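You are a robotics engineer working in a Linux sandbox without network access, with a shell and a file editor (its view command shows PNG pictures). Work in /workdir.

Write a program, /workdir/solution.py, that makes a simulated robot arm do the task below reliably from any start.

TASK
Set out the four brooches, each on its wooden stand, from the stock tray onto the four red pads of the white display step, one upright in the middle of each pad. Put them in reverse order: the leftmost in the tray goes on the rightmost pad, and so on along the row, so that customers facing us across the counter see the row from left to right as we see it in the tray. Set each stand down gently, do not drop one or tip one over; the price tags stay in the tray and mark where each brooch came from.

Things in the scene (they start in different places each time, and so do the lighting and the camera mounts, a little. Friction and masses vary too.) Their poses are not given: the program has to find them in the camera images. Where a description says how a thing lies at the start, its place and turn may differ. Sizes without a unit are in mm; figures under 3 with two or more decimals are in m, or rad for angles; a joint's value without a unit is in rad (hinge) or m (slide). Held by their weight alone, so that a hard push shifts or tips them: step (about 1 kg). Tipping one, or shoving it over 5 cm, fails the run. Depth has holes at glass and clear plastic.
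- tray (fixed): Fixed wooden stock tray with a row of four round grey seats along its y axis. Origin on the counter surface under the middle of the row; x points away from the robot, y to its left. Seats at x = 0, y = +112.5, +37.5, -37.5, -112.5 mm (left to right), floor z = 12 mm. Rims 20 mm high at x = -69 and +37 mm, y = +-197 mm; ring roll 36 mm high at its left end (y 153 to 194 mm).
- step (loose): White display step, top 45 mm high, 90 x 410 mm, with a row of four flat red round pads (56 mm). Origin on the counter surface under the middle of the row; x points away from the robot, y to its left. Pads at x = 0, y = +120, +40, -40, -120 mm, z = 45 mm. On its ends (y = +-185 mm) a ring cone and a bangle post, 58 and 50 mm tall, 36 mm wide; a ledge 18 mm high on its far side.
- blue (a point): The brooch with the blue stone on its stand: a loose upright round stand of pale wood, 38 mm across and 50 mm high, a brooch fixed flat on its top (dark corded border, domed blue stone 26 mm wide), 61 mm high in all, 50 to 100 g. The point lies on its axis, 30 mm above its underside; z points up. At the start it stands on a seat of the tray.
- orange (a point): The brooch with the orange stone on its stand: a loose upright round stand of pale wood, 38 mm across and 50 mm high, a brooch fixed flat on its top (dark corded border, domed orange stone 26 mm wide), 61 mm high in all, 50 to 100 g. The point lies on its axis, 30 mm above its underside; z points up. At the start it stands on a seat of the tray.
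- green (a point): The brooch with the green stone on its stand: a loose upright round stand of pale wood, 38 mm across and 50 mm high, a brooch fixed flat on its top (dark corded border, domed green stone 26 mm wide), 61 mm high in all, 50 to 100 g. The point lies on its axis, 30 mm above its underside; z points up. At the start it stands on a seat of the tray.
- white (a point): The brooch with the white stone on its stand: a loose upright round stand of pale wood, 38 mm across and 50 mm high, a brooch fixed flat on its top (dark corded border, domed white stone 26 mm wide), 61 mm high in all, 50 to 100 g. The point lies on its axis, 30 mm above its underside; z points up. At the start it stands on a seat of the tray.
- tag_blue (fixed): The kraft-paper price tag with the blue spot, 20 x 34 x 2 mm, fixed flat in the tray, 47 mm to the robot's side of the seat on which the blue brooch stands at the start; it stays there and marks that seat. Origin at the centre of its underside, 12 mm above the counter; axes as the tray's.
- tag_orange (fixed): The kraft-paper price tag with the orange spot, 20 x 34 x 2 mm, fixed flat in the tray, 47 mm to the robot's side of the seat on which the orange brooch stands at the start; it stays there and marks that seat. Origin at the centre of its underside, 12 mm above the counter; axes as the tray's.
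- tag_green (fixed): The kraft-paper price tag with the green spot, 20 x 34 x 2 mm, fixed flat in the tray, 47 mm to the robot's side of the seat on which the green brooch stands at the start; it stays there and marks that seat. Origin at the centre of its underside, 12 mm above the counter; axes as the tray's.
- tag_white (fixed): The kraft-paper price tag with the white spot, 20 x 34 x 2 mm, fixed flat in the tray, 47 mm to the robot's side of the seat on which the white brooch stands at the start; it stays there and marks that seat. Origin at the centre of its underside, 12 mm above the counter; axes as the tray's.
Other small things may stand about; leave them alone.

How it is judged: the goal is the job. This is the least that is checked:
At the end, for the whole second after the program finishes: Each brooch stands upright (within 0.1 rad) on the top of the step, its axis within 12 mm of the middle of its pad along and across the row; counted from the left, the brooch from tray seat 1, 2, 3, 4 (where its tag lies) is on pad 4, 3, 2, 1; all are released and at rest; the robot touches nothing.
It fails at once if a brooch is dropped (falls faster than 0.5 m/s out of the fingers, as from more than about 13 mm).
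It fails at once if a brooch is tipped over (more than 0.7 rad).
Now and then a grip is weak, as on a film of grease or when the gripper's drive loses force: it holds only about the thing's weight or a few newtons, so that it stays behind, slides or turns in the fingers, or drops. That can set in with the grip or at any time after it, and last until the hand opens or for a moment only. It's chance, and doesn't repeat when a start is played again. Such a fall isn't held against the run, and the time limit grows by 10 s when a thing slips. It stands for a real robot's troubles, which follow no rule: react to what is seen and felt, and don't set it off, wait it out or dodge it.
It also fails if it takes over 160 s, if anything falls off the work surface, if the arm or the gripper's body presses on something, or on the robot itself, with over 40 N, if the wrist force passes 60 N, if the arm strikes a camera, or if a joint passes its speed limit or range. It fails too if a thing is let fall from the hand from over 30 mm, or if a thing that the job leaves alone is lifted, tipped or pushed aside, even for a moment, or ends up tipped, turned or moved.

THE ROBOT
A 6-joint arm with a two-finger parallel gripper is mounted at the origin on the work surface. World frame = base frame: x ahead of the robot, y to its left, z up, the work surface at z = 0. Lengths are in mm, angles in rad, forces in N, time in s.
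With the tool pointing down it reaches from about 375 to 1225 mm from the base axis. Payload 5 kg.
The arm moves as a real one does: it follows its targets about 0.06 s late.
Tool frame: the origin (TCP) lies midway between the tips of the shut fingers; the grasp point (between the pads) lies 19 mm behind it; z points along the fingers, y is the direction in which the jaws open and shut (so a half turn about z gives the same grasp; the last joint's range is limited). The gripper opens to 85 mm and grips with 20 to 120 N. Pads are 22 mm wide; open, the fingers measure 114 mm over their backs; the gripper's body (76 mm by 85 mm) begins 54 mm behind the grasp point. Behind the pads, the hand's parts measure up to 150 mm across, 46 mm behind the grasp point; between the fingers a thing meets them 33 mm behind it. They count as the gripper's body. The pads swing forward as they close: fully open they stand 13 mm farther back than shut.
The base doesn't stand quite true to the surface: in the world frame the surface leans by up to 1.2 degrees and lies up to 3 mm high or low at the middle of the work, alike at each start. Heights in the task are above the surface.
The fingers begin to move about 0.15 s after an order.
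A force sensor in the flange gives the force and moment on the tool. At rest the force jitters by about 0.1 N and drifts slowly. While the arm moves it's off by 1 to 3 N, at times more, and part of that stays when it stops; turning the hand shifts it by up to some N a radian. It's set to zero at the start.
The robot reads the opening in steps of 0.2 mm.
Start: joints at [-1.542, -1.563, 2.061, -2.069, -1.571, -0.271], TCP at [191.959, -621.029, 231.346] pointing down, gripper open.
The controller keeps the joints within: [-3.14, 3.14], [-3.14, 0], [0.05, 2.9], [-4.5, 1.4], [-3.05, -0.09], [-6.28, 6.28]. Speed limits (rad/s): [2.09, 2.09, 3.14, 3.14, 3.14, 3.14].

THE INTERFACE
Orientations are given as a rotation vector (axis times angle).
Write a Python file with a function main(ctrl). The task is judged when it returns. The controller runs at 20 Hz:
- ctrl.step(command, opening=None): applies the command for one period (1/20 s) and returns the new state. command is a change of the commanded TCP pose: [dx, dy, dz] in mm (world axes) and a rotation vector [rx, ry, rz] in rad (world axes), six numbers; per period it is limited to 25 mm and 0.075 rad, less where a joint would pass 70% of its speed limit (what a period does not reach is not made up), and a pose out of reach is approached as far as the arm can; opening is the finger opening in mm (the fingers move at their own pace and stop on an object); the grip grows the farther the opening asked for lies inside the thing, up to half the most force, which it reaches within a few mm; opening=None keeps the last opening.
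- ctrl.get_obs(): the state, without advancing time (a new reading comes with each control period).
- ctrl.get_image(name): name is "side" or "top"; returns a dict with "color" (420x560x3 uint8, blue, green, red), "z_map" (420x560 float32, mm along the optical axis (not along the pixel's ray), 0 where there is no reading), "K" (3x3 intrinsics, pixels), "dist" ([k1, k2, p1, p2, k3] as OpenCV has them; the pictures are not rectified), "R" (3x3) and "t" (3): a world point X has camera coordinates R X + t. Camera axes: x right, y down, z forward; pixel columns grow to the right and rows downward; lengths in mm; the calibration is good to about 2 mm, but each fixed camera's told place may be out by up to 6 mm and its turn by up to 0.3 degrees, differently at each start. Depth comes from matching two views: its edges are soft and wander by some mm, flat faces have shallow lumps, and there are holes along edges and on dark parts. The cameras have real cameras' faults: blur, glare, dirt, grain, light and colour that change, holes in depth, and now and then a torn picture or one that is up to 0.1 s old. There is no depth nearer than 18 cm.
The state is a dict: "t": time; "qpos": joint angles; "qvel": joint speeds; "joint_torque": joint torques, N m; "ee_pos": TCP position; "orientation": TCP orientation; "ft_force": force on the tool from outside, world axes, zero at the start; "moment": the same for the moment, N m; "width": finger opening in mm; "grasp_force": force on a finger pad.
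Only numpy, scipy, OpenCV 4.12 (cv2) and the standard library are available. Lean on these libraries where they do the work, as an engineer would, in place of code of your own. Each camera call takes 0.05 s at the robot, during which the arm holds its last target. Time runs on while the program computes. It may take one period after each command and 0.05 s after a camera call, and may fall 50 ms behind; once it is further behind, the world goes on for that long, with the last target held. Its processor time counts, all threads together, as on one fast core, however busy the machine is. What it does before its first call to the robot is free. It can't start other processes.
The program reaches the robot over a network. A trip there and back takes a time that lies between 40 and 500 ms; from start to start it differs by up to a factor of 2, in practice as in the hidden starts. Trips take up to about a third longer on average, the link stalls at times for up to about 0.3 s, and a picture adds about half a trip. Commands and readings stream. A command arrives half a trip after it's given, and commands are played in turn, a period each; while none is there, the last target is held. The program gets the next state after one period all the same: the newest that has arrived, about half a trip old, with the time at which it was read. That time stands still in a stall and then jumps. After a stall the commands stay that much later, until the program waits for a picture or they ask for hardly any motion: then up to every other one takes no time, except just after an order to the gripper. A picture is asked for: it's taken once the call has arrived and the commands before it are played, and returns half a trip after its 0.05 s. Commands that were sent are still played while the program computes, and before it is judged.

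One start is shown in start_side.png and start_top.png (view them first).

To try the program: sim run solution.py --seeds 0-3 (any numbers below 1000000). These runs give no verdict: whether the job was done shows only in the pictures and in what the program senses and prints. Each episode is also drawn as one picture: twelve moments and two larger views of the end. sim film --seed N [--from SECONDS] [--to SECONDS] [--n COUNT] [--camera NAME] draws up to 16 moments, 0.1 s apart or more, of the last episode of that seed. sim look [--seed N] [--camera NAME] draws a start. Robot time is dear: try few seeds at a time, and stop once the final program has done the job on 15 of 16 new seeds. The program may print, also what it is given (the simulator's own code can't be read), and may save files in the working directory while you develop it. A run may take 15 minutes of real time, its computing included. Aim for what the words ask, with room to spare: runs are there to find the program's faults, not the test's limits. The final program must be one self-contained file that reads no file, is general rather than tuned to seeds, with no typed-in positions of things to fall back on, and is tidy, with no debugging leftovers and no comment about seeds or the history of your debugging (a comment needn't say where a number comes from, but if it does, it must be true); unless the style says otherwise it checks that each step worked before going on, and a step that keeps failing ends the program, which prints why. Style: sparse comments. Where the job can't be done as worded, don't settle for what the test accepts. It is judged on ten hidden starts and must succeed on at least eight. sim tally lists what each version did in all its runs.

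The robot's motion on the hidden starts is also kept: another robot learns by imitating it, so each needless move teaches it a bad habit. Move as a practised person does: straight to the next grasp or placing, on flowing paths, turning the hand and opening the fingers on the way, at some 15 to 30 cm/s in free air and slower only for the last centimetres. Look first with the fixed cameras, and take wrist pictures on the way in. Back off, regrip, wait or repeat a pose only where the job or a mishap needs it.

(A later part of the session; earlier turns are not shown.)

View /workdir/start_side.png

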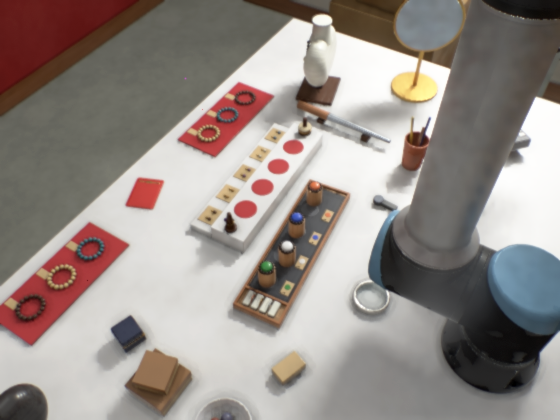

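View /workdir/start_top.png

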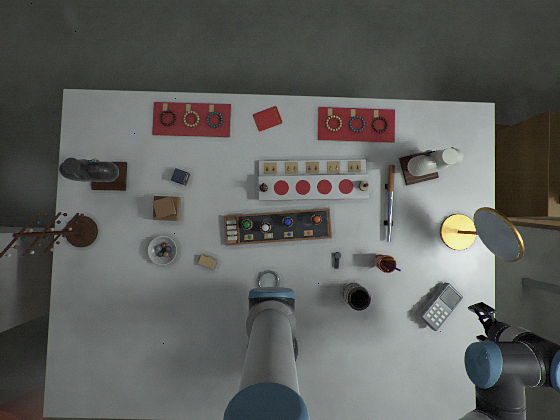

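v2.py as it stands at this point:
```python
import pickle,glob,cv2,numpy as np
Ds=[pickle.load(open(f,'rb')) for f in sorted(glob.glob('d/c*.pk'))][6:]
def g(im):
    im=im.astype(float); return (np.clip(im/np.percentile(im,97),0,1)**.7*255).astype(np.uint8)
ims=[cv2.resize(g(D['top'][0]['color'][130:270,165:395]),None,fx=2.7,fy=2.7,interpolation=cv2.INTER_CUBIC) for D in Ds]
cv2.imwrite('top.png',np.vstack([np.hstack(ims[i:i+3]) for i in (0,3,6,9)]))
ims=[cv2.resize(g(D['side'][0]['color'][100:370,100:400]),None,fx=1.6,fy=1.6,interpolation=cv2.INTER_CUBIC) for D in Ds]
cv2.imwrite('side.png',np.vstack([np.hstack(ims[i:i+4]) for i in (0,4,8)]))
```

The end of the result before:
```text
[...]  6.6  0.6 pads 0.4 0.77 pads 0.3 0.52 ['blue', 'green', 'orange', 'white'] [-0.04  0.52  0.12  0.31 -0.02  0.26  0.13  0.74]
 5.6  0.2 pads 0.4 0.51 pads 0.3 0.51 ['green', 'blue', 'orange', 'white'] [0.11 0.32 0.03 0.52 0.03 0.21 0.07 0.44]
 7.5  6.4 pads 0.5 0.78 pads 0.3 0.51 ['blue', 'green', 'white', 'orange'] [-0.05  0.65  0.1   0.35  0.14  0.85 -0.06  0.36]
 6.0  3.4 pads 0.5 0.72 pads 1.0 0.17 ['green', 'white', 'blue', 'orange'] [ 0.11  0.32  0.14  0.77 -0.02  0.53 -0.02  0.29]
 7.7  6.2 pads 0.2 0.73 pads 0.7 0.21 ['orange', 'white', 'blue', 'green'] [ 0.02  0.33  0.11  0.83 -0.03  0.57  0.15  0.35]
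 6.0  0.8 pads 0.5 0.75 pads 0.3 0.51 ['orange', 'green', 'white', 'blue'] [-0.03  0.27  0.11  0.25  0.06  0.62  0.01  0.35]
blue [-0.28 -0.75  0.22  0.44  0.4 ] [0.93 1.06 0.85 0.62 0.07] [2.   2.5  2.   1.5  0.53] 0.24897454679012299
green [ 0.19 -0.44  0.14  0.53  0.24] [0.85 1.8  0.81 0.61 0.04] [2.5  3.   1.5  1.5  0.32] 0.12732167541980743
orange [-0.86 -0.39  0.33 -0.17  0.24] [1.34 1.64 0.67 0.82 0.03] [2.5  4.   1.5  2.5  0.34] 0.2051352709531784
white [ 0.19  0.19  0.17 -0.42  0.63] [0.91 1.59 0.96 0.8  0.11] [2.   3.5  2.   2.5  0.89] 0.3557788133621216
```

```bash
cd /workdir; python3 - <<'E'
s=open('per.py').read()
import re
s=re.sub(r"\n *print\(.*","",s)
s=s[:s.index("    out=[]")]+'''    stands = {}
    for top in tops:
        found = {color: view.disc(top[:, :2].mean(axis=0), TRAY_FLOOR + STONE_HEIGHT, STONE_RADIUS, color, 7)
                 for color in STONES}
        color = max(found, key=lambda c: found[c][1])
        stands[color] = found[color][0]
    return dict(sorted(stands.items(), key=lambda s: -s[1] @ beside(turn)))
'''
open('per2.py','w').write(s)
open('x1.py','w').write(s+'''
import pickle
def timed(points, radius, speed, end_speed, acc=900.):
    points=np.array(points,float); path=[points[0]]
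    for a,b,c in zip(points,points[1:],points[2:]):
        u,v=a-b,c-b; lu,lv=np.linalg.norm(u),np.linalg.norm(v)
        t=np.linspace(0,1,20)[:,None]
        path+=list(b+(1-t)**2*u/lu*min(radius,lu/2)+t**2*v/lv*min(radius,lv/2))
    path=np.array(path+[points[-1]]); s=np.r_[0,np.cumsum(np.linalg.norm(np.diff(path,axis=0),axis=1))]
    L=s[-1]; out=[];x=0;v=0
    while x<L:
        v=min(speed,v+acc*.05,np.sqrt(end_speed**2+2*acc*.5*(L-x)));x=min(L,x+v*.05);out.append(x)
    return np.array([np.interp(out,s,path[:,k]) for k in range(3)]).T
def main(ctrl):
    o=ctrl.get_obs();q=o['qpos'];LOG=[];IM=[]
    T,S=View(ctrl.get_image('top')),View(ctrl.get_image('side'))
    c,a=T.box(36,150,STEP_SIZE,'');tr,ta=T.box(6,90,TRAY_SIZE,'')
    pt,at=find_pads(T,c+np.outer(PAD_ROW,beside(a)));ps,_=find_pads(S,pt)
    sh=((ps-pt).mean(0)-T.arm_error(q)-S.arm_error(q))/2
    st=[v+sh for v in find_stands(T,tr,ta).values()];pads=pt+sh
    sf=Surface((T.surface.plane+S.surface.plane)/2)
    cur=dict(p=o['ee_pos'].copy(),R=Rotation.from_rotvec(o['orientation']))
    def step(p,R,op=None,tag=''):
        o=ctrl.step(np.r_[p-cur['p'],(R*cur['R'].inv()).as_rotvec()],op);cur.update(p=p,R=R,o=o)
        LOG.append(dict(o,cmd=sf.place(p),pl=sf.place(o['ee_pos']),op=op,tag=tag));return o
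    def go(pts,yaw,op=None,speed=280,tag='go'):
        P=timed([sf.place(cur['p'])]+pts,60,speed,10);R0=cur['R']
        R1=sf.tilt*Rotation.from_euler('z',yaw-np.pi/2)*Rotation.from_euler('x',np.pi);d=(R1*R0.inv()).as_rotvec()
        for i,p in enumerate(P):
            u=min(1,(i+1)/(.75*len(P)));step(sf.world(p),Rotation.from_rotvec(d*u*u*(3-2*u))*R0,op,tag)
    def hold(n,op=None,tag='hold'):
        for i in range(n):step(cur['p'],cur['R'],op,tag)
    def pic():
        IM.append(ctrl.get_image('side'));IM.append(ctrl.get_image('top'))
    s=st[3];p=pads[0]
    go([np.r_[s,231],np.r_[s,30]],ta,62)
    hold(2,42);hold(14,42)
    for w in (39,38,37.5,37,36.5,36,35,34,32,36.5):hold(8,w,'grip')
    pic()
    go([np.r_[s,135],np.r_[p,135],np.r_[p,30+33+4]],at);hold(8)
    f0=cur['o']['ft_force'][2];z=67
    while z>59 and cur['o']['ft_force'][2]-f0<3:
        z-=.15;step(sf.world(np.r_[p,z]),cur['R'],None,'down')
    hold(8);pic();hold(12,62,'open')
    s=st[0];p2=pads[3]
    go([np.r_[p,140],np.r_[s,140],np.r_[s,30]],ta);hold(20,30,'grip');pic()
    go([np.r_[s,135],np.r_[p2,135],np.r_[p2,z+2]],at);hold(8);pic()
    go([np.r_[p2,z+.5]],at,speed=10);hold(12,62,'open')
    go([np.r_[p2,200]],at);pic()
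    pickle.dump((LOG,IM,st,pads,sf.plane),open('x1.pk','wb'))
''')
E
sim run x1.py --seeds 1; python3 - <<'E'
import pickle,numpy as np,cv2
np.set_printoptions(precision=2,suppress=True,linewidth=200)
L,IM,st,pads,pl=pickle.load(open('x1.pk','rb'))
for i,l in enumerate(L):
    if l['tag']!='go' and i%2==0 or i%5==0: print(i,l['tag'],l['op'],'%.2f'%l['t'],l['cmd'],l['pl'],'w%.1f g%.1f'%(l['width'],l['grasp_force']),l['ft_force'])
cv2.imwrite('o.png',np.vstack([np.hstack([i['color'] for i in IM[k:k+4]]+[IM[0]['color']*0]*(4-len(IM[k:k+4]))) for k in (0,4,8)]))
E
ls pics
```

View /workdir/o.png

```text
seed 1: ran (28.56 s, 0.17 s of it while the program computed)
  peaks (forces smoothed over 0.04 s; joint_speed as a share of its limit): {'wrist_N': 31.49, 'joint_speed': 0.3}
seed 1 drawn, picture: /workdir/pics/film_19_1.png
1 run
0 go 62 1.17 [ 195.57 -615.85  244.12] [ 194.5  -617.81  244.15] w85.3 g0.0 [-0.17  0.21  0.05]
5 go 62 1.44 [ 216.85 -576.2   243.19] [ 194.5  -617.84  244.19] w85.3 g0.0 [-0.06  0.03  0.1 ]
10 go 62 1.65 [ 249.94 -514.53  241.76] [ 195.71 -615.58  244.11] w85.3 g0.0 [-1.15 -0.14 -0.18]
15 go 62 1.98 [ 283.02 -452.86  240.32] [ 221.43 -567.77  243.08] w61.9 g0.0 [-1.23 -1.4   0.61]
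20 go 62 2.24 [ 316.11 -391.2   238.88] [ 256.49 -502.44  241.5 ] w61.9 g0.0 [ 1.99  1.13 -0.96]
25 go 62 2.50 [ 349.2  -329.53  237.45] [ 290.7  -438.69  240.02] w61.9 g0.0 [0.66 0.7  0.1 ]
30 go 62 2.72 [ 382.29 -267.86  236.01] [ 319.38 -385.26  238.77] w61.9 g0.0 [-0.09 -1.76  0.77]
35 go 62 3.00 [ 415.38 -206.19  234.57] [ 356.89 -315.38  237.16] w61.9 g0.0 [-1.97 -1.05 -0.41]
40 go 62 3.24 [ 448.47 -144.52  233.14] [ 388.86 -255.77  235.76] w61.9 g0.0 [-0.75  0.42 -1.99]
45 go 62 3.47 [481.36 -83.22 228.17] [ 418.65 -200.27  234.48] w61.9 g0.0 [-1.03 -0.39  0.24]
50 go 62 3.67 [497.67 -52.82 173.04] [ 446.21 -148.88  233.26] w61.9 g0.0 [-1.84 -0.5  -1.65]
55 go 62 3.99 [497.7  -52.77 103.04] [487.46 -73.02 222.13] w61.9 g0.0 [-2.18  0.49  1.77]
60 go 62 4.20 [497.7  -52.77  50.76] [497.91 -52.85 171.2 ] w61.9 g0.0 [-1.   -0.67  0.29]
65 go 62 4.49 [497.7  -52.77  30.  ] [497.45 -52.65  91.35] w61.9 g0.0 [-1.27  1.13  1.05]
66 hold 42 4.55 [497.7  -52.77  30.  ] [497.62 -52.73  78.74] w61.9 g0.0 [ 1.08 -0.27  1.15]
68 hold 42 4.65 [497.7  -52.77  30.  ] [497.56 -52.72  59.06] w61.9 g0.0 [ 0.3  -1.43 -0.1 ]
70 hold 42 4.75 [497.7  -52.77  30.  ] [497.5  -52.69  44.04] w61.9 g0.0 [-0.37 -0.27  0.16]
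72 hold 42 4.80 [497.7  -52.77  30.  ] [497.55 -52.73  38.44] w61.9 g0.0 [-0.77 -0.42  0.01]
74 hold 42 4.87 [497.7  -52.77  30.  ] [497.47 -52.69  32.87] w61.9 g0.0 [-0.43 -0.28 -0.44]
75 hold 42 4.92 [497.7  -52.77  30.  ] [497.42 -52.68  30.6 ] w61.9 g0.0 [-1.17 -0.39 -0.96]
76 hold 42 4.95 [497.7  -52.77  30.  ] [497.41 -52.66  29.93] w61.9 g0.0 [-1.15 -0.96 -0.71]
78 hold 42 5.03 [497.7  -52.77  30.  ] [497.56 -52.72  29.8 ] w61.9 g0.0 [-0.91 -0.73  0.19]
80 hold 42 5.24 [497.7  -52.77  30.  ] [497.71 -52.77  30.  ] w42.1 g0.0 [-1.08 -0.41  0.2 ]
82 grip 39 5.34 [497.7  -52.77  30.  ] [497.69 -52.78  30.  ] w41.9 g0.0 [-0.83 -0.44  0.23]
84 grip 39 5.45 [497.7  -52.77  30.  ] [497.7  -52.78  30.01] w41.9 g0.0 [-0.97 -0.52  0.21]
85 grip 39 5.50 [497.7  -52.77  30.  ] [497.7  -52.77  30.  ] w41.9 g0.0 [-0.82 -0.55  0.27]
86 grip 39 5.55 [497.7  -52.77  30.  ] [497.7  -52.76  30.01] w41.9 g0.0 [-0.94 -0.45  0.3 ]
88 grip 39 5.62 [497.7  -52.77  30.  ] [497.69 -52.77  29.99] w41.9 g0.0 [-0.84 -0.42  0.29]
90 grip 38 5.74 [497.7  -52.77  30.  ] [497.7  -52.77  30.01] w41.9 g0.0 [-0.97 -0.4   0.25]
92 grip 38 5.84 [497.7  -52.77  30.  ] [497.7  -52.77  30.  ] w39.4 g0.0 [-0.74 -0.58  0.29]
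94 grip 38 5.94 [497.7  -52.77  30.  ] [497.72 -52.78  30.02] w39.1 g0.1 [-0.86 -0.24  0.43]
95 grip 38 5.99 [497.7  -52.77  30.  ] [497.73 -52.77  30.02] w39.1 g0.1 [-1.02 -0.28  0.27]
96 grip 38 6.05 [497.7  -52.77  30.  ] [497.73 -52.78  30.02] w39.1 g0.1 [-0.76 -0.12  0.29]
98 grip 37.5 6.15 [497.7  -52.77  30.  ] [497.71 -52.77  30.01] w39.1 g0.1 [-0.83 -0.3   0.35]
100 grip 37.5 6.25 [497.7  -52.77  30.  ] [497.72 -52.78  30.02] w38.0 g0.0 [-0.98 -0.22  0.44]
102 grip 37.5 6.33 [497.7  -52.77  30.  ] [497.69 -52.77  29.99] w38.0 g0.0 [-1.17 -0.09  0.22]
104 grip 37.5 6.43 [497.7  -52.77  30.  ] [497.7  -52.77  30.01] w38.0 g0.0 [-0.87 -0.09  0.39]
105 grip 37.5 6.49 [497.7  -52.77  30.  ] [497.69 -52.79  30.01] w38.0 g0.0 [-1.18 -0.36  0.16]
106 grip 37 6.54 [497.7  -52.77  30.  ] [497.69 -52.77  30.  ] w38.0 g0.0 [-1.21 -0.33  0.26]
108 grip 37 6.60 [497.7  -52.77  30.  ] [497.7  -52.77  30.  ] w38.0 g0.0 [-0.93 -0.23  0.23]
110 grip 37 6.70 [497.7  -52.77  30.  ] [497.72 -52.78  30.02] w37.6 g2.9 [-1.29 -0.24  0.9 ]
112 grip 37 6.84 [497.7  -52.77  30.  ] [497.72 -52.79  30.02] w37.6 g3.0 [-1.38 -0.27  0.81]
114 grip 36.5 6.94 [497.7  -52.77  30.  ] [497.74 -52.79  30.03] w37.6 g3.0 [-1.06 -0.09  0.76]
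115 grip 36.5 6.99 [497.7  -52.77  30.  ] [497.7  -52.76  30.01] w37.6 g3.0 [-1.21 -0.11  0.75]
116 grip 36.5 7.04 [497.7  -52.77  30.  ] [497.71 -52.78  30.01] w37.6 g3.0 [-1.23 -0.15  0.83]
118 grip 36.5 7.15 [497.7  -52.77  30.  ] [497.75 -52.8   30.06] w37.3 g15.7 [-1.49 -0.12  2.3 ]
120 grip 36.5 7.25 [497.7  -52.77  30.  ] [497.76 -52.79  30.05] w37.3 g15.7 [-1.62 -0.12  2.1 ]
122 grip 36 7.35 [497.7  -52.77  30.  ] [497.76 -52.8   30.06] w37.3 g15.7 [-1.55 -0.3   1.98]
124 grip 36 7.42 [497.7  -52.77  30.  ] [497.76 -52.81  30.07] w37.3 g15.7 [-1.64 -0.19  2.01]
125 grip 36 7.47 [497.7  -52.77  30.  ] [497.78 -52.81  30.08] w37.3 g15.7 [-1.46 -0.07  2.21]
126 grip 36 7.55 [497.7  -52.77  30.  ] [497.83 -52.83  30.12] w37.1 g28.7 [-1.74 -0.06  3.36]
128 grip 36 7.65 [497.7  -52.77  30.  ] [497.81 -52.82  30.11] w37.1 g28.7 [-1.72 -0.04  3.32]
130 grip 35 7.72 [497.7  -52.77  30.  ] [497.81 -52.83  30.1 ] w37.1 g28.7 [-1.75 -0.03  3.47]
132 grip 35 7.82 [497.7  -52.77  30.  ] [497.81 -52.83  30.11] w37.1 g28.7 [-1.8  -0.07  3.52]
134 grip 35 7.92 [497.7  -52.77  30.  ] [497.86 -52.86  30.16] w36.9 g41.5 [-2.47  0.17  5.2 ]
135 grip 35 7.97 [497.7  -52.77  30.  ] [497.85 -52.85  30.14] w36.9 g41.7 [-1.97  0.02  4.49]
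136 grip 35 8.03 [497.7  -52.77  30.  ] [497.86 -52.85  30.16] w36.9 g41.7 [-2.2   0.14  4.49]
138 grip 34 8.14 [497.7  -52.77  30.  ] [497.88 -52.85  30.17] w36.9 g41.7 [-1.99  0.05  4.63]
140 grip 34 8.24 [497.7  -52.77  30.  ] [497.87 -52.85  30.16] w36.9 g41.7 [-2.16 -0.03  4.69]
142 grip 34 8.35 [497.7  -52.77  30.  ] [497.95 -52.9   30.23] w36.5 g59.3 [-2.05 -0.04  5.89]
144 grip 34 8.43 [497.7  -52.77  30.  ] [497.94 -52.88  30.22] w36.5 g59.3 [-2.15 -0.17  5.85]
145 grip 34 8.47 [497.7  -52.77  30.  ] [497.95 -52.9   30.23] w36.5 g59.3 [-1.98 -0.06  5.89]
146 grip 32 8.53 [497.7  -52.77  30.  ] [497.95 -52.88  30.22] w36.5 g59.3 [-2.08  0.05  5.84]
148 grip 32 8.63 [497.7  -52.77  30.  ] [497.95 -52.88  30.22] w36.5 g59.3 [-2.19  0.02  6.04]
150 grip 32 8.74 [497.7  -52.77  30.  ] [497.94 -52.89  30.21] w36.5 g59.3 [-2.05 -0.04  5.99]
152 grip 32 8.84 [497.7  -52.77  30.  ] [497.93 -52.89  30.21] w36.5 g59.3 [-2.04  0.03  6.01]
154 grip 36.5 8.92 [497.7  -52.77  30.  ] [497.94 -52.89  30.21] w36.5 g59.3 [-2.19  0.08  5.85]
155 grip 36.5 8.97 [497.7  -52.77  30.  ] [497.94 -52.88  30.21] w36.5 g59.3 [-1.98 -0.04  6.03]
156 grip 36.5 9.02 [497.7  -52.77  30.  ] [497.93 -52.89  30.21] w36.5 g59.3 [-2.04  0.02  5.9 ]
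158 grip 36.5 9.12 [497.7  -52.77  30.  ] [497.95 -52.9   30.23] w36.5 g59.3 [-2.02 -0.03  5.95]
160 grip 36.5 9.23 [497.7  -52.77  30.  ] [497.92 -52.88  30.21] w36.5 g59.3 [-2.07  0.14  6.02]
165 go None 10.76 [497.7  -52.77  52.5 ] [497.94 -52.88  30.19] w36.7 g50.2 [-1.36 -0.29  4.06]
170 go None 11.00 [506.86 -47.96 117.02] [497.43 -52.71  32.46] w36.7 g50.0 [-1.03 -1.12 -2.19]
175 go None 11.25 [564.42 -17.69 135.  ] [497.14 -52.56  50.48] w36.7 g50.0 [-0.07  0.06 -2.26]
180 go None 11.53 [622.42  12.81 121.93] [508.72 -47.01 117.92] w36.7 g50.0 [-2.96 -3.29  0.17]
185 go None 11.77 [630.13  16.87  79.48] [562.31 -19.08 135.48] w36.7 g49.9 [-1.38 -0.88  0.13]
190 hold None 12.00 [630.13  16.87  67.  ] [617.86  10.02 125.73] w36.7 g49.9 [ 1.97 -0.98 -0.03]
192 hold None 12.09 [630.13  16.87  67.  ] [629.11  15.88 110.12] w36.7 g49.9 [ 1.61  0.41 -1.93]
194 hold None 12.19 [630.13  16.87  67.  ] [630.19  17.02  91.33] w36.7 g49.9 [-2.49  0.33 -0.35]
195 hold None 12.24 [630.13  16.87  67.  ] [630.06  17.    83.83] w36.7 g49.9 [-1.62 -0.32 -0.53]
196 hold None 12.29 [630.13  16.87  67.  ] [629.91  16.97  77.57] w36.7 g49.9 [-1.14 -0.91 -0.91]
198 down None 12.37 [630.13  16.87  66.85] [629.84  16.96  70.72] w36.7 g49.9 [-1.86 -1.15 -2.04]
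200 down None 12.53 [630.13  16.87  66.55] [629.9   16.91  66.67] w36.7 g49.9 [-1.76 -0.7  -0.28]
202 down None 12.63 [630.13  16.87  66.25] [630.05  16.89  66.88] w36.7 g49.9 [-1.74 -0.5  -0.03]
204 down None 12.73 [630.13  16.87  65.95] [630.05  16.87  66.92] w36.7 g49.9 [-1.79 -0.54 -0.11]
205 down None 12.78 [630.13  16.87  65.8 ] [630.05  16.89  66.92] w36.7 g49.9 [-1.74 -0.42 -0.22]
206 down None 12.82 [630.13  16.87  65.65] [630.08  16.88  66.85] w36.7 g49.9 [-1.8  -0.33 -0.17]
208 down None 12.90 [630.13  16.87  65.35] [630.07  16.9   66.63] w36.7 g49.9 [-1.28 -0.32 -0.31]
210 down None 12.92 [630.13  16.87  65.05] [630.06  16.88  66.58] w36.7 g49.9 [-1.63 -0.48 -0.07]
212 down None 13.02 [630.13  16.87  64.75] [630.07  16.89  66.28] w36.7 g49.9 [-1.64 -0.92 -0.37]
214 down None 13.20 [630.13  16.87  64.45] [630.07  16.89  65.73] w36.7 g49.9 [-1.79 -0.87 -0.29]
215 down None 13.24 [630.13  16.87  64.3 ] [630.07  16.88  65.59] w36.7 g49.9 [-1.51 -0.77 -0.38]
216 down None 13.29 [630.13  16.87  64.15] [630.07  16.88  65.45] w36.7 g49.9 [-1.59 -0.46 -0.36]
218 down None 13.43 [630.13  16.87  63.85] [630.06  16.88  65.12] w36.7 g49.9 [-1.39 -0.75 -0.62]
220 down None 13.50 [630.13  16.87  63.55] [630.06  16.88  64.89] w36.7 g49.9 [-1.64 -0.58 -0.36]
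222 down None 13.60 [630.13  16.87  63.25] [630.07  16.88  64.74] w36.7 g49.9 [-1.43 -0.69 -0.34]
224 down None 13.70 [630.13  16.87  62.95] [630.08  16.88  64.48] w36.7 g49.9 [-1.57 -0.61 -0.77]
225 down None 13.75 [630.13  16.87  62.8 ] [630.07  16.88  64.32] w36.7 g49.9 [-1.35 -0.58 -0.44]
226 down None 13.80 [630.13  16.87  62.65] [630.06  16.88  64.15] w36.7 g49.9 [-1.31 -0.62 -0.71]
228 down None 13.93 [630.13  16.87  62.35] [630.06  16.89  63.76] w36.7 g49.9 [-1.6  -0.35 -0.79]
230 down None 13.97 [630.13  16.87  62.05] [630.08  16.89  63.64] w36.7 g49.9 [-1.29 -0.55 -0.68]
232 down None 14.07 [630.13  16.87  61.75] [630.05  16.9   63.33] w36.7 g49.9 [-1.43 -0.33 -0.65]
234 hold None 14.22 [630.13  16.87  61.6 ] [630.26  16.84  63.11] w36.7 g50.5 [-2.68 -0.41  5.24]
235 hold None 14.25 [630.13  16.87  61.6 ] [630.34  16.81  63.09] w36.7 g50.6 [-3.06 -0.32  7.18]
236 hold None 14.30 [630.13  16.87  61.6 ] [630.46  16.79  63.08] w36.7 g50.7 [-3.55 -0.22  9.08]
238 hold None 14.40 [630.13  16.87  61.6 ] [630.7   16.73  63.02] w36.7 g51.2 [-4.79 -0.02 13.77]
240 hold None 14.50 [630.13  16.87  61.6 ] [630.9   16.68  62.95] w36.7 g51.7 [-5.94  0.4  17.82]
242 open 62 15.78 [630.13  16.87  61.6 ] [631.33  16.58  62.9 ] w36.7 g52.1 [-7.01  0.3  23.72]
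244 open 62 15.88 [630.13  16.87  61.6 ] [631.33  16.59  62.9 ] w36.7 g52.1 [-6.89  0.35 23.87]
245 open 62 15.97 [630.13  16.87  61.6 ] [631.33  16.59  62.89] w36.7 g52.1 [-6.77  0.42 23.82]
246 open 62 16.02 [630.13  16.87  61.6 ] [631.33  16.59  62.91] w36.7 g52.1 [-6.87  0.41 23.91]
248 open 62 16.12 [630.13  16.87  61.6 ] [631.31  16.59  62.89] w36.7 g52.1 [-6.88  0.42 23.74]
250 open 62 16.23 [630.13  16.87  61.6 ] [631.34  16.59  62.91] w36.7 g52.1 [-7.03  0.42 23.9 ]
252 open 62 16.32 [630.13  16.87  61.6 ] [630.6   16.77  62.17] w43.7 g0.0 [-1.64 -0.31 -0.06]
255 go None 16.48 [630.13  16.87  68.35] [630.15  16.88  61.64] w61.9 g0.0 [-1.67 -0.99  0.07]
260 go None 16.71 [625.79  21.   121.66] [630.13  16.86  61.6 ] w61.9 g0.0 [-1.56 -0.9  -0.05]
265 go None 16.93 [578.79  65.71 140.  ] [629.77  16.87  67.41] w61.9 g0.0 [-1.12 -0.71 -1.01]
270 go None 17.23 [528.07 113.96 140.  ] [621.47  25.47 127.75] w61.9 g0.0 [ 0.77 -2.11  0.36]
275 go None 17.46 [481.24 158.52 121.23] [575.83  68.74 140.31] w61.9 g0.0 [-0.48 -1.04  0.97]
280 go None 17.61 [473.7  165.69  62.98] [545.18  97.77 140.05] w61.9 g0.0 [-2.84 -0.55  0.09]
285 go None 17.95 [473.7  165.69  32.15] [481.36 158.97 119.49] w61.9 g0.0 [-1.69  0.69  0.5 ]
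288 grip 30 18.12 [473.7  165.69  30.  ] [473.46 165.88  76.8 ] w61.9 g0.0 [-1.06 -0.3  -0.15]
290 grip 30 18.23 [473.7  165.69  30.  ] [473.46 165.75  57.32] w61.9 g0.0 [-1.3  -0.64  0.14]
292 grip 30 18.31 [473.7  165.69  30.  ] [473.47 165.69  44.88] w61.9 g0.0 [-0.53 -0.04 -1.06]
294 grip 30 18.41 [473.7  165.69  30.  ] [473.48 165.68  34.54] w61.9 g0.0 [ 0.05 -1.06 -0.53]
295 grip 30 18.47 [473.7  165.69  30.  ] [473.43 165.66  30.97] w61.9 g0.0 [-0.8  -0.56 -0.51]
296 grip 30 18.52 [473.7  165.69  30.  ] [473.39 165.65  29.85] w61.9 g0.0 [-1.13 -0.31 -0.23]
298 grip 30 18.61 [473.7  165.69  30.  ] [473.59 165.68  29.83] w60.7 g0.0 [-0.76 -0.23 -0.06]
300 grip 30 18.70 [473.7  165.69  30.  ] [473.67 165.68  29.95] w47.5 g0.0 [-0.7  -0.39  0.1 ]
302 grip 30 18.78 [473.7  165.69  30.  ] [473.85 165.68  30.11] w36.4 g59.3 [-1.92 -0.34  9.98]
304 grip 30 18.88 [473.7  165.69  30.  ] [474.03 165.69  30.24] w36.4 g59.7 [-0.98 -0.37  4.61]
305 grip 30 18.91 [473.7  165.69  30.  ] [474.03 165.7   30.24] w36.4 g59.7 [-0.94 -0.45  4.58]
306 grip 30 18.93 [473.7  165.69  30.  ] [474.02 165.7   30.24] w36.4 g59.7 [-1.11 -0.36  4.87]
310 go None 20.38 [473.7  165.69  52.5 ] [474.03 165.72  30.24] w36.4 g59.7 [-1.06 -0.28  4.73]
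315 go None 20.65 [477.45 156.04 117.02] [473.82 165.69  30.54] w36.4 g59.9 [-1.13 -0.73 -2.29]
320 go None 20.89 [501.03  95.42 135.  ] [473.3  165.65  59.67] w36.4 g59.9 [-2.14 -3.29 -3.65]
325 go None 21.16 [526.4   30.18 135.  ] [481.64 146.24 125.62] w36.4 g59.9 [-0.77  1.93  0.18]
330 go None 21.41 [551.77 -35.06 135.  ] [506.1   82.71 135.16] w36.4 g59.9 [-1.24 -1.64 -0.56]
335 go None 21.65 [ 577.14 -100.3   135.  ] [530.54  19.61 134.96] w36.4 g59.9 [-0.47  0.24 -0.69]
340 go None 21.91 [ 602.52 -165.54  135.  ] [556.74 -47.8  134.96] w36.4 g59.9 [-3.19 -1.7  -0.82]
345 go None 22.17 [ 623.94 -220.63  112.66] [ 582.96 -115.23  134.96] w36.4 g59.9 [-0.84  0.71 -1.27]
350 go None 22.41 [ 624.89 -223.08   72.28] [ 607.58 -178.31  134.37] w36.4 g59.9 [-1.52 -1.27 -0.95]
354 hold None 22.62 [ 624.89 -223.08   63.6 ] [ 624.41 -221.02  111.64] w36.4 g59.9 [ 0.13 -3.56  0.65]
355 hold None 22.66 [ 624.89 -223.08   63.6 ] [ 625.03 -223.08  103.16] w36.4 g59.9 [-0.64 -3.84 -0.21]
356 hold None 22.71 [ 624.89 -223.08   63.6 ] [ 624.93 -223.41   93.46] w36.4 g59.9 [-2.12 -2.24 -1.48]
358 hold None 22.81 [ 624.89 -223.08   63.6 ] [ 624.71 -223.03   78.03] w36.4 g59.9 [-1.48 -0.45 -1.38]
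360 hold None 22.87 [ 624.89 -223.08   63.6 ] [ 624.64 -222.95   71.48] w36.4 g59.9 [-1.06 -0.72 -1.25]
365 go None 24.38 [ 624.89 -223.08   62.1 ] [ 625.35 -223.4    64.15] w36.4 g60.9 [-2.06 -0.42  7.32]
366 open 62 24.43 [ 624.89 -223.08   62.1 ] [ 625.34 -223.39   64.14] w36.4 g60.9 [-2.08 -0.45  7.51]
368 open 62 24.48 [ 624.89 -223.08   62.1 ] [ 625.35 -223.39   64.14] w36.4 g60.9 [-1.96 -0.41  7.51]
370 open 62 24.58 [ 624.89 -223.08   62.1 ] [ 625.47 -223.49   64.  ] w36.4 g62.1 [-5.39  1.56 19.77]
372 open 62 24.66 [ 624.89 -223.08   62.1 ] [ 625.93 -223.78   63.88] w36.4 g63.4 [-7.19  2.62 30.79]
374 open 62 24.80 [ 624.89 -223.08   62.1 ] [ 626.23 -224.     63.89] w36.4 g63.3 [-6.97  2.47 30.25]
375 open 62 24.85 [ 624.89 -223.08   62.1 ] [ 626.23 -223.98   63.89] w36.4 g63.3 [-6.49  2.09 30.07]
376 open 62 24.90 [ 624.89 -223.08   62.1 ] [ 626.21 -223.96   63.84] w37.8 g0.1 [ 0.09 -1.05  1.61]
380 go None 25.06 [ 624.89 -223.08   75.6 ] [ 624.9  -223.08   62.16] w60.5 g0.0 [-1.53 -0.55 -0.04]
385 go None 25.36 [ 624.89 -223.08  136.49] [ 624.87 -223.07   62.14] w61.9 g0.0 [-1.12 -0.58 -0.74]
390 go None 25.61 [ 624.89 -223.08  184.39] [ 624.55 -222.88   89.29] w61.9 g0.0 [-2.48 -0.21  1.8 ]
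film_19_1.png
```

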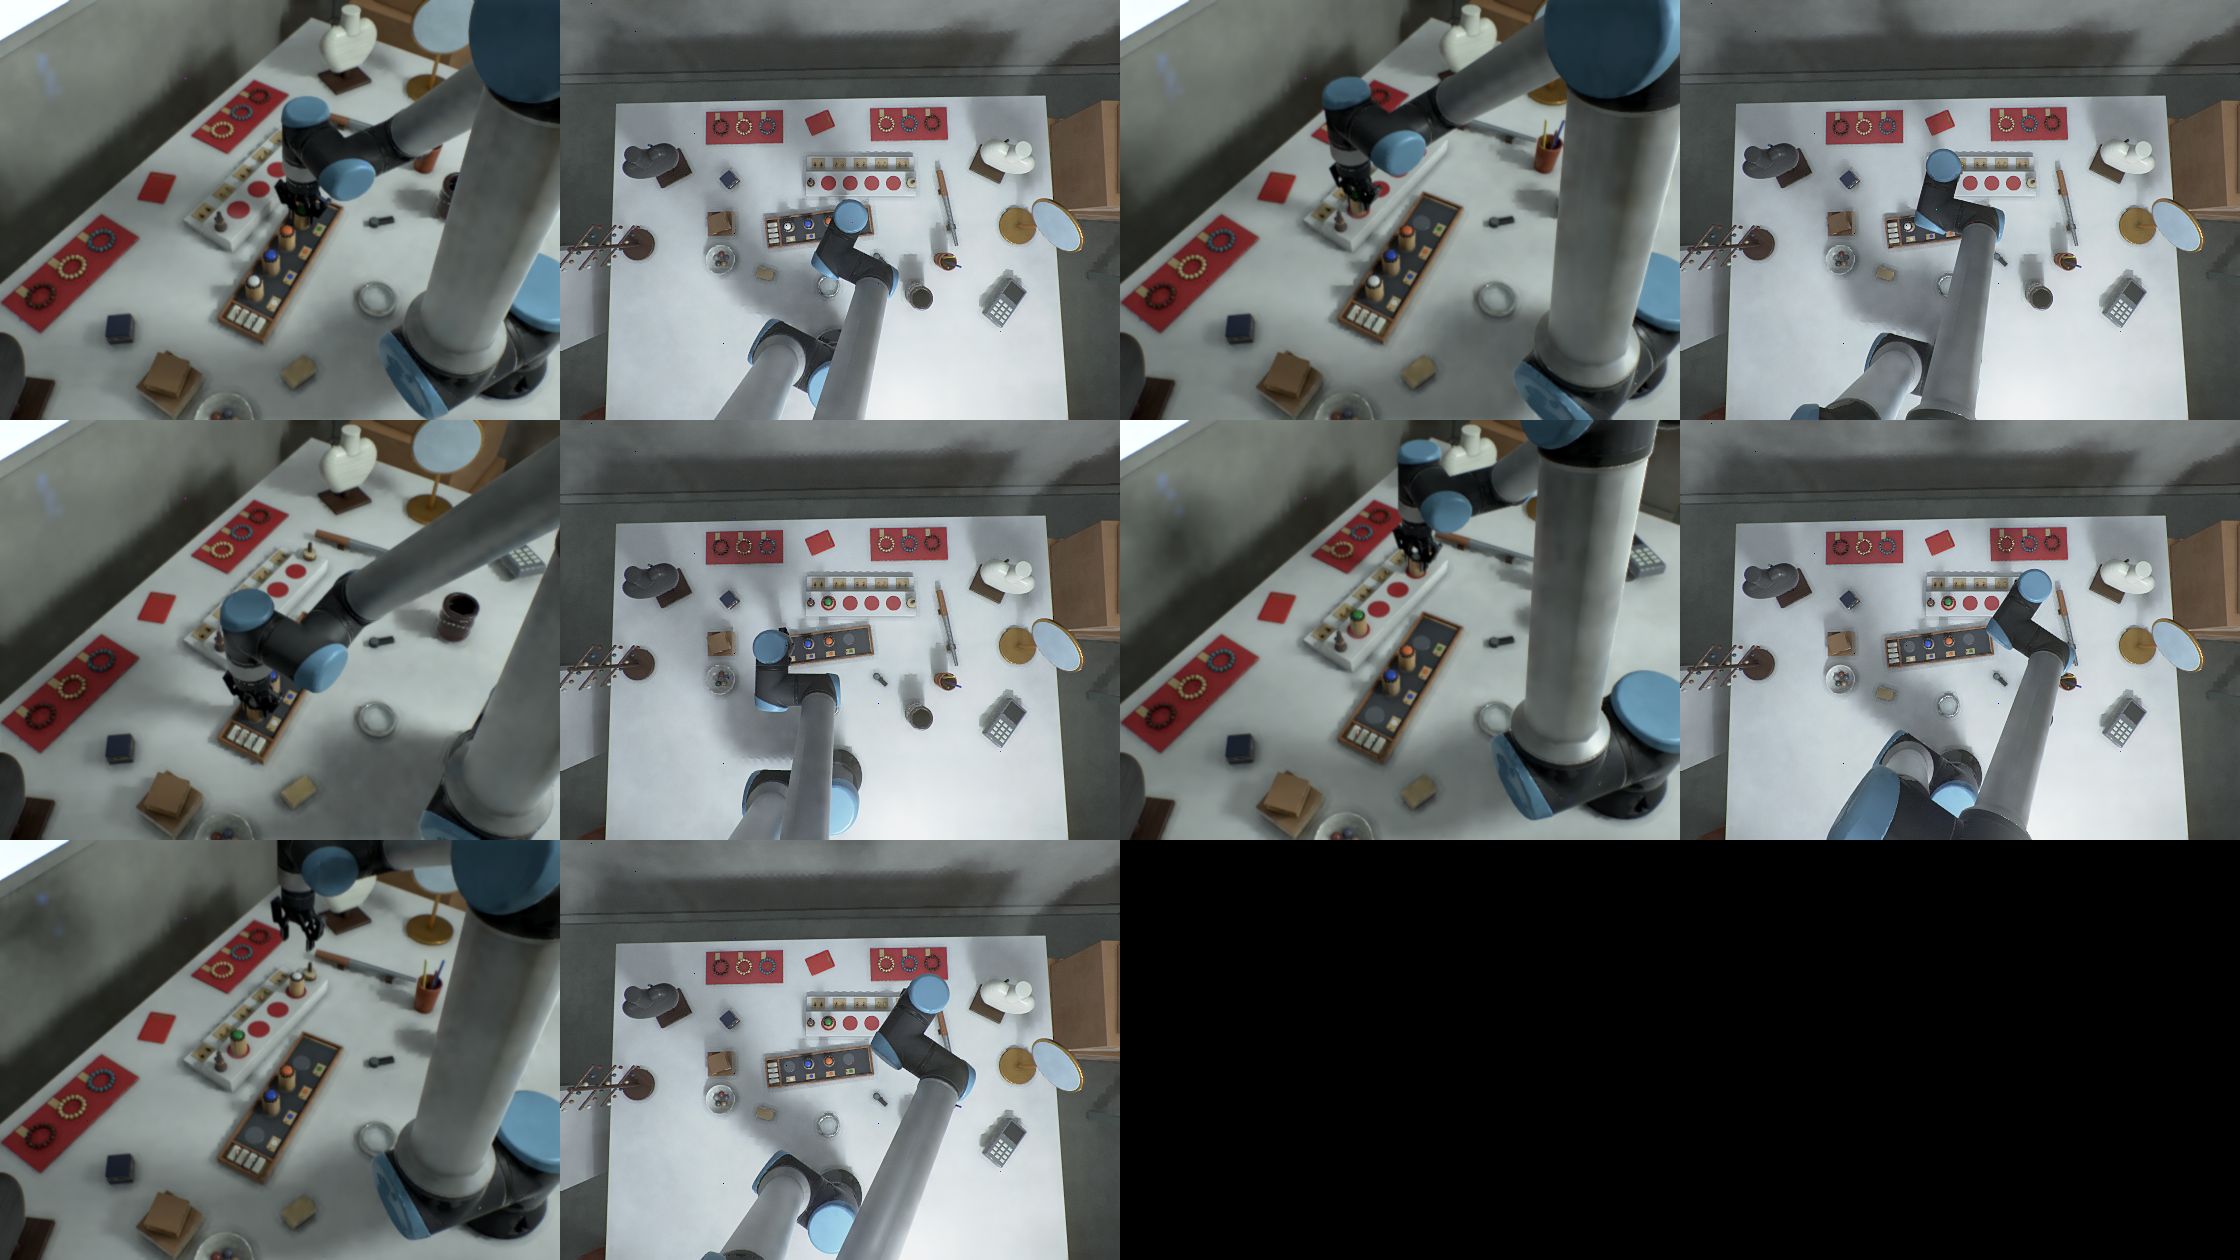

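```bash
cd /workdir; python3 - <<'E'
s=open('x1.py').read()
s=s[:s.index("    s=st[3];p=pads[0]")]+'''    for k,w in zip((3,2,1),(37.2,37.0,36.7)):
        s=st[k]
        go(([np.r_[s,231]] if k==3 else [np.r_[st[k+1],110],np.r_[s,110]])+[np.r_[s,36]],ta,60)
        hold(16,w,'grip')
        for z in np.arange(36,31,-.4):step(sf.world(np.r_[s,z]),cur['R'],None,'down')
        hold(10);hold(6,60,'open')
    hold(8)
    pickle.dump((LOG,IM,st,pads,sf.plane),open('x1.pk','wb'))
'''
open('x2.py','w').write(s)
E
sim run x2.py --seeds 2; python3 - <<'E'
import pickle,numpy as np,cv2
np.set_printoptions(precision=2,suppress=True,linewidth=200)
L,IM,st,pads,pl=pickle.load(open('x1.pk','rb'))
for i,l in enumerate(L):
    if l['tag']!='go' and i%2==0 and l['width']<55: print(i,l['tag'],l['op'],'%.2f'%l['t'],l['cmd'][2].round(1),l['pl'][2].round(1),'w%.1f g%.1f'%(l['width'],l['grasp_force']),l['ft_force'])
from per2 import *
import glob
for f in sorted(glob.glob('d/c*.pk')):
    D=pickle.load(open(f,'rb'));T=View(D['top'][0]);tr,ta=T.box(6,90,TRAY_SIZE,'');s=list(find_stands(T,tr,ta).values())[-1]
    a=np.array([194,-618.]);d=s-a;L=np.linalg.norm(d);d/=L;p=T.places.reshape(-1,3);u=(p[:,:2]-a)@d;v=(p[:,:2]-a)@[-d[1],d[0]]
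    m=(u>120)&(u<L)&(abs(v)<110)&(p[:,2]<300)&(np.hypot(p[:,0],p[:,1])>300);k=p[m,2].argmax();print(p[m][k],(L-u[m][k]).round())
E
```

```text
seed 2: ran (15.27 s, 0.39 s of it while the program computed)
  peaks (forces smoothed over 0.04 s; joint_speed as a share of its limit): {'wrist_N': 49.87, 'joint_speed': 0.29}
seed 2 drawn, picture: /workdir/pics/film_20_2.png
1 run
74 grip 37.2 4.93 36.0 36.0 w44.3 g0.0 [-0.05 -0.94  0.08]
76 grip 37.2 5.04 36.0 36.1 w37.3 g7.0 [-0.83 -0.41  1.59]
78 grip 37.2 5.14 36.0 36.1 w37.3 g7.0 [-0.38 -0.49  1.75]
80 down None 5.24 35.6 36.1 w37.3 g7.0 [-0.44 -0.41  1.31]
82 down None 5.33 34.8 36.1 w37.3 g7.0 [-0.39 -0.46  1.44]
84 down None 5.45 34.0 36.1 w37.3 g7.0 [-0.18 -0.52  1.47]
86 down None 5.54 33.2 36.0 w37.3 g7.9 [-3.2   0.58 10.6 ]
88 down None 5.62 32.4 35.7 w37.4 g8.8 [-5.01  1.23 18.74]
90 down None 5.66 31.6 35.5 w37.4 g8.8 [-4.93  0.79 17.71]
92 hold None 5.76 31.2 34.8 w37.4 g9.0 [-4.96  0.16 19.05]
94 hold None 5.93 31.2 33.4 w37.4 g9.4 [-5.99 -0.5  19.26]
96 hold None 6.03 31.2 32.7 w37.4 g9.7 [-6.09  0.2  20.66]
98 hold None 6.12 31.2 32.0 w37.4 g10.0 [-5.66  0.04 20.9 ]
100 hold None 6.24 31.2 31.9 w37.4 g10.0 [-5.97  0.01 20.58]
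102 open 60 6.35 31.2 31.9 w37.4 g10.0 [-5.68 -0.02 20.08]
104 open 60 6.45 31.2 31.9 w37.4 g9.9 [-5.65 -0.23 20.02]
106 open 60 6.53 31.2 31.9 w37.4 g9.9 [-5.63 -0.23 19.93]
140 grip 37.0 8.24 36.0 36.0 w50.6 g0.0 [-0.6  -0.53  0.14]
142 grip 37.0 8.35 36.0 36.1 w37.4 g17.6 [-2.   -0.02  7.17]
144 grip 37.0 8.45 36.0 36.1 w37.4 g19.5 [-1.24 -0.41  3.48]
146 down None 8.53 36.0 36.1 w37.4 g19.5 [-1.03 -0.29  3.3 ]
148 down None 8.63 35.2 36.1 w37.4 g19.5 [-1.28 -0.37  3.51]
150 down None 8.73 34.4 36.1 w37.4 g19.5 [-1.14 -0.27  3.24]
152 down None 8.82 33.6 36.1 w37.4 g19.5 [-1.   -0.31  3.48]
154 down None 8.93 32.8 35.9 w37.4 g21.1 [-6.31  1.14 22.28]
156 down None 9.04 32.0 35.7 w37.4 g22.9 [-11.81   2.47  43.94]
158 down None 9.13 31.2 35.2 w37.4 g22.8 [-10.52   1.28  40.77]
160 hold None 9.25 31.2 34.5 w37.4 g24.1 [-12.94   1.43  46.72]
162 hold None 9.33 31.2 33.9 w37.4 g23.9 [-9.21  0.51 41.04]
164 hold None 9.43 31.2 33.1 w37.4 g24.6 [-8.94  0.72 42.33]
166 hold None 9.47 31.2 32.9 w37.4 g25.1 [-11.32   0.25  43.7 ]
168 hold None 9.62 31.2 32.8 w37.4 g25.4 [-13.31   0.76  47.84]
170 open 60 9.72 31.2 32.8 w37.4 g25.4 [-12.94   0.69  47.78]
172 open 60 9.82 31.2 32.8 w37.4 g25.4 [-13.19   0.82  47.3 ]
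174 open 60 9.94 31.2 32.8 w37.4 g25.4 [-13.1    0.48  47.69]
208 grip 36.7 11.65 36.0 36.0 w43.0 g0.0 [-0.75 -1.05  0.17]
210 grip 36.7 11.75 36.0 36.1 w37.1 g19.2 [-1.25 -0.77  3.39]
212 grip 36.7 11.84 36.0 36.1 w37.1 g19.3 [-1.09 -0.67  3.03]
214 down None 11.92 35.6 36.1 w37.1 g19.3 [-1.28 -0.58  3.3 ]
216 down None 11.98 34.8 36.1 w37.1 g19.3 [-1.02 -0.73  3.14]
218 down None 12.14 34.0 36.1 w37.1 g19.3 [-1.02 -0.61  3.08]
220 down None 12.22 33.2 36.1 w37.1 g19.3 [-1.24 -0.7   3.6 ]
222 down None 12.35 32.4 35.9 w37.1 g21.5 [-7.9   0.14 28.83]
224 down None 12.39 31.6 35.8 w37.1 g22.2 [-10.22   0.54  36.5 ]
226 hold None 12.47 31.2 35.5 w37.1 g22.7 [-10.16  -0.02  39.43]
228 hold None 12.65 31.2 34.5 w37.1 g24.0 [-11.55   0.05  46.3 ]
230 hold None 12.74 31.2 34.0 w37.1 g23.0 [-6.76 -0.42 36.61]
232 hold None 12.84 31.2 33.3 w37.1 g25.0 [-11.54   0.31  49.07]
234 hold None 12.87 31.2 33.1 w37.1 g25.2 [-11.21   0.23  50.02]
236 open 60 12.97 31.2 33.0 w37.1 g24.7 [-9.06 -0.46 44.07]
238 open 60 13.15 31.2 33.0 w37.1 g24.6 [-8.54 -0.42 43.02]
240 open 60 13.25 31.2 33.0 w37.1 g24.6 [-8.83 -0.39 43.28]
242 hold None 13.34 31.2 33.0 w37.1 g24.6 [-8.6  -0.61 43.11]
244 hold None 13.44 31.2 33.0 w37.6 g4.9 [ 0.09 -1.17 13.  ]
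246 hold None 13.54 31.2 31.5 w51.5 g0.0 [-1.03 -0.56  0.06]
[ 328.82 -385.84  136.77] 289.0
[ 333.89 -381.46  132.77] 336.0
[ 367.75 -398.11  149.47] 345.0
[ 322.16 -374.63  130.48] 373.0
[ 359.38 -404.41  130.57] 195.0
[ 357.68 -401.75  131.81] 321.0
[ 360.46 -407.56  129.23] 213.0
[ 329.43 -381.32  133.51] 308.0
[ 359.66 -404.29  132.02] 420.0
[ 363.77 -404.34  134.1 ] 432.0
[ 362.47 -399.89  129.47] 332.0
[ 331.9  -376.41  131.39] 290.0
[ 366.18 -397.49  136.15] 301.0
[ 356.12 -404.29  129.95] 312.0
[ 358.32 -402.03  132.08] 359.0
[ 327.39 -380.05  136.71] 395.0
[ 321.89 -376.78  133.52] 198.0
[ 323.99 -386.96  136.02] 267.0
```

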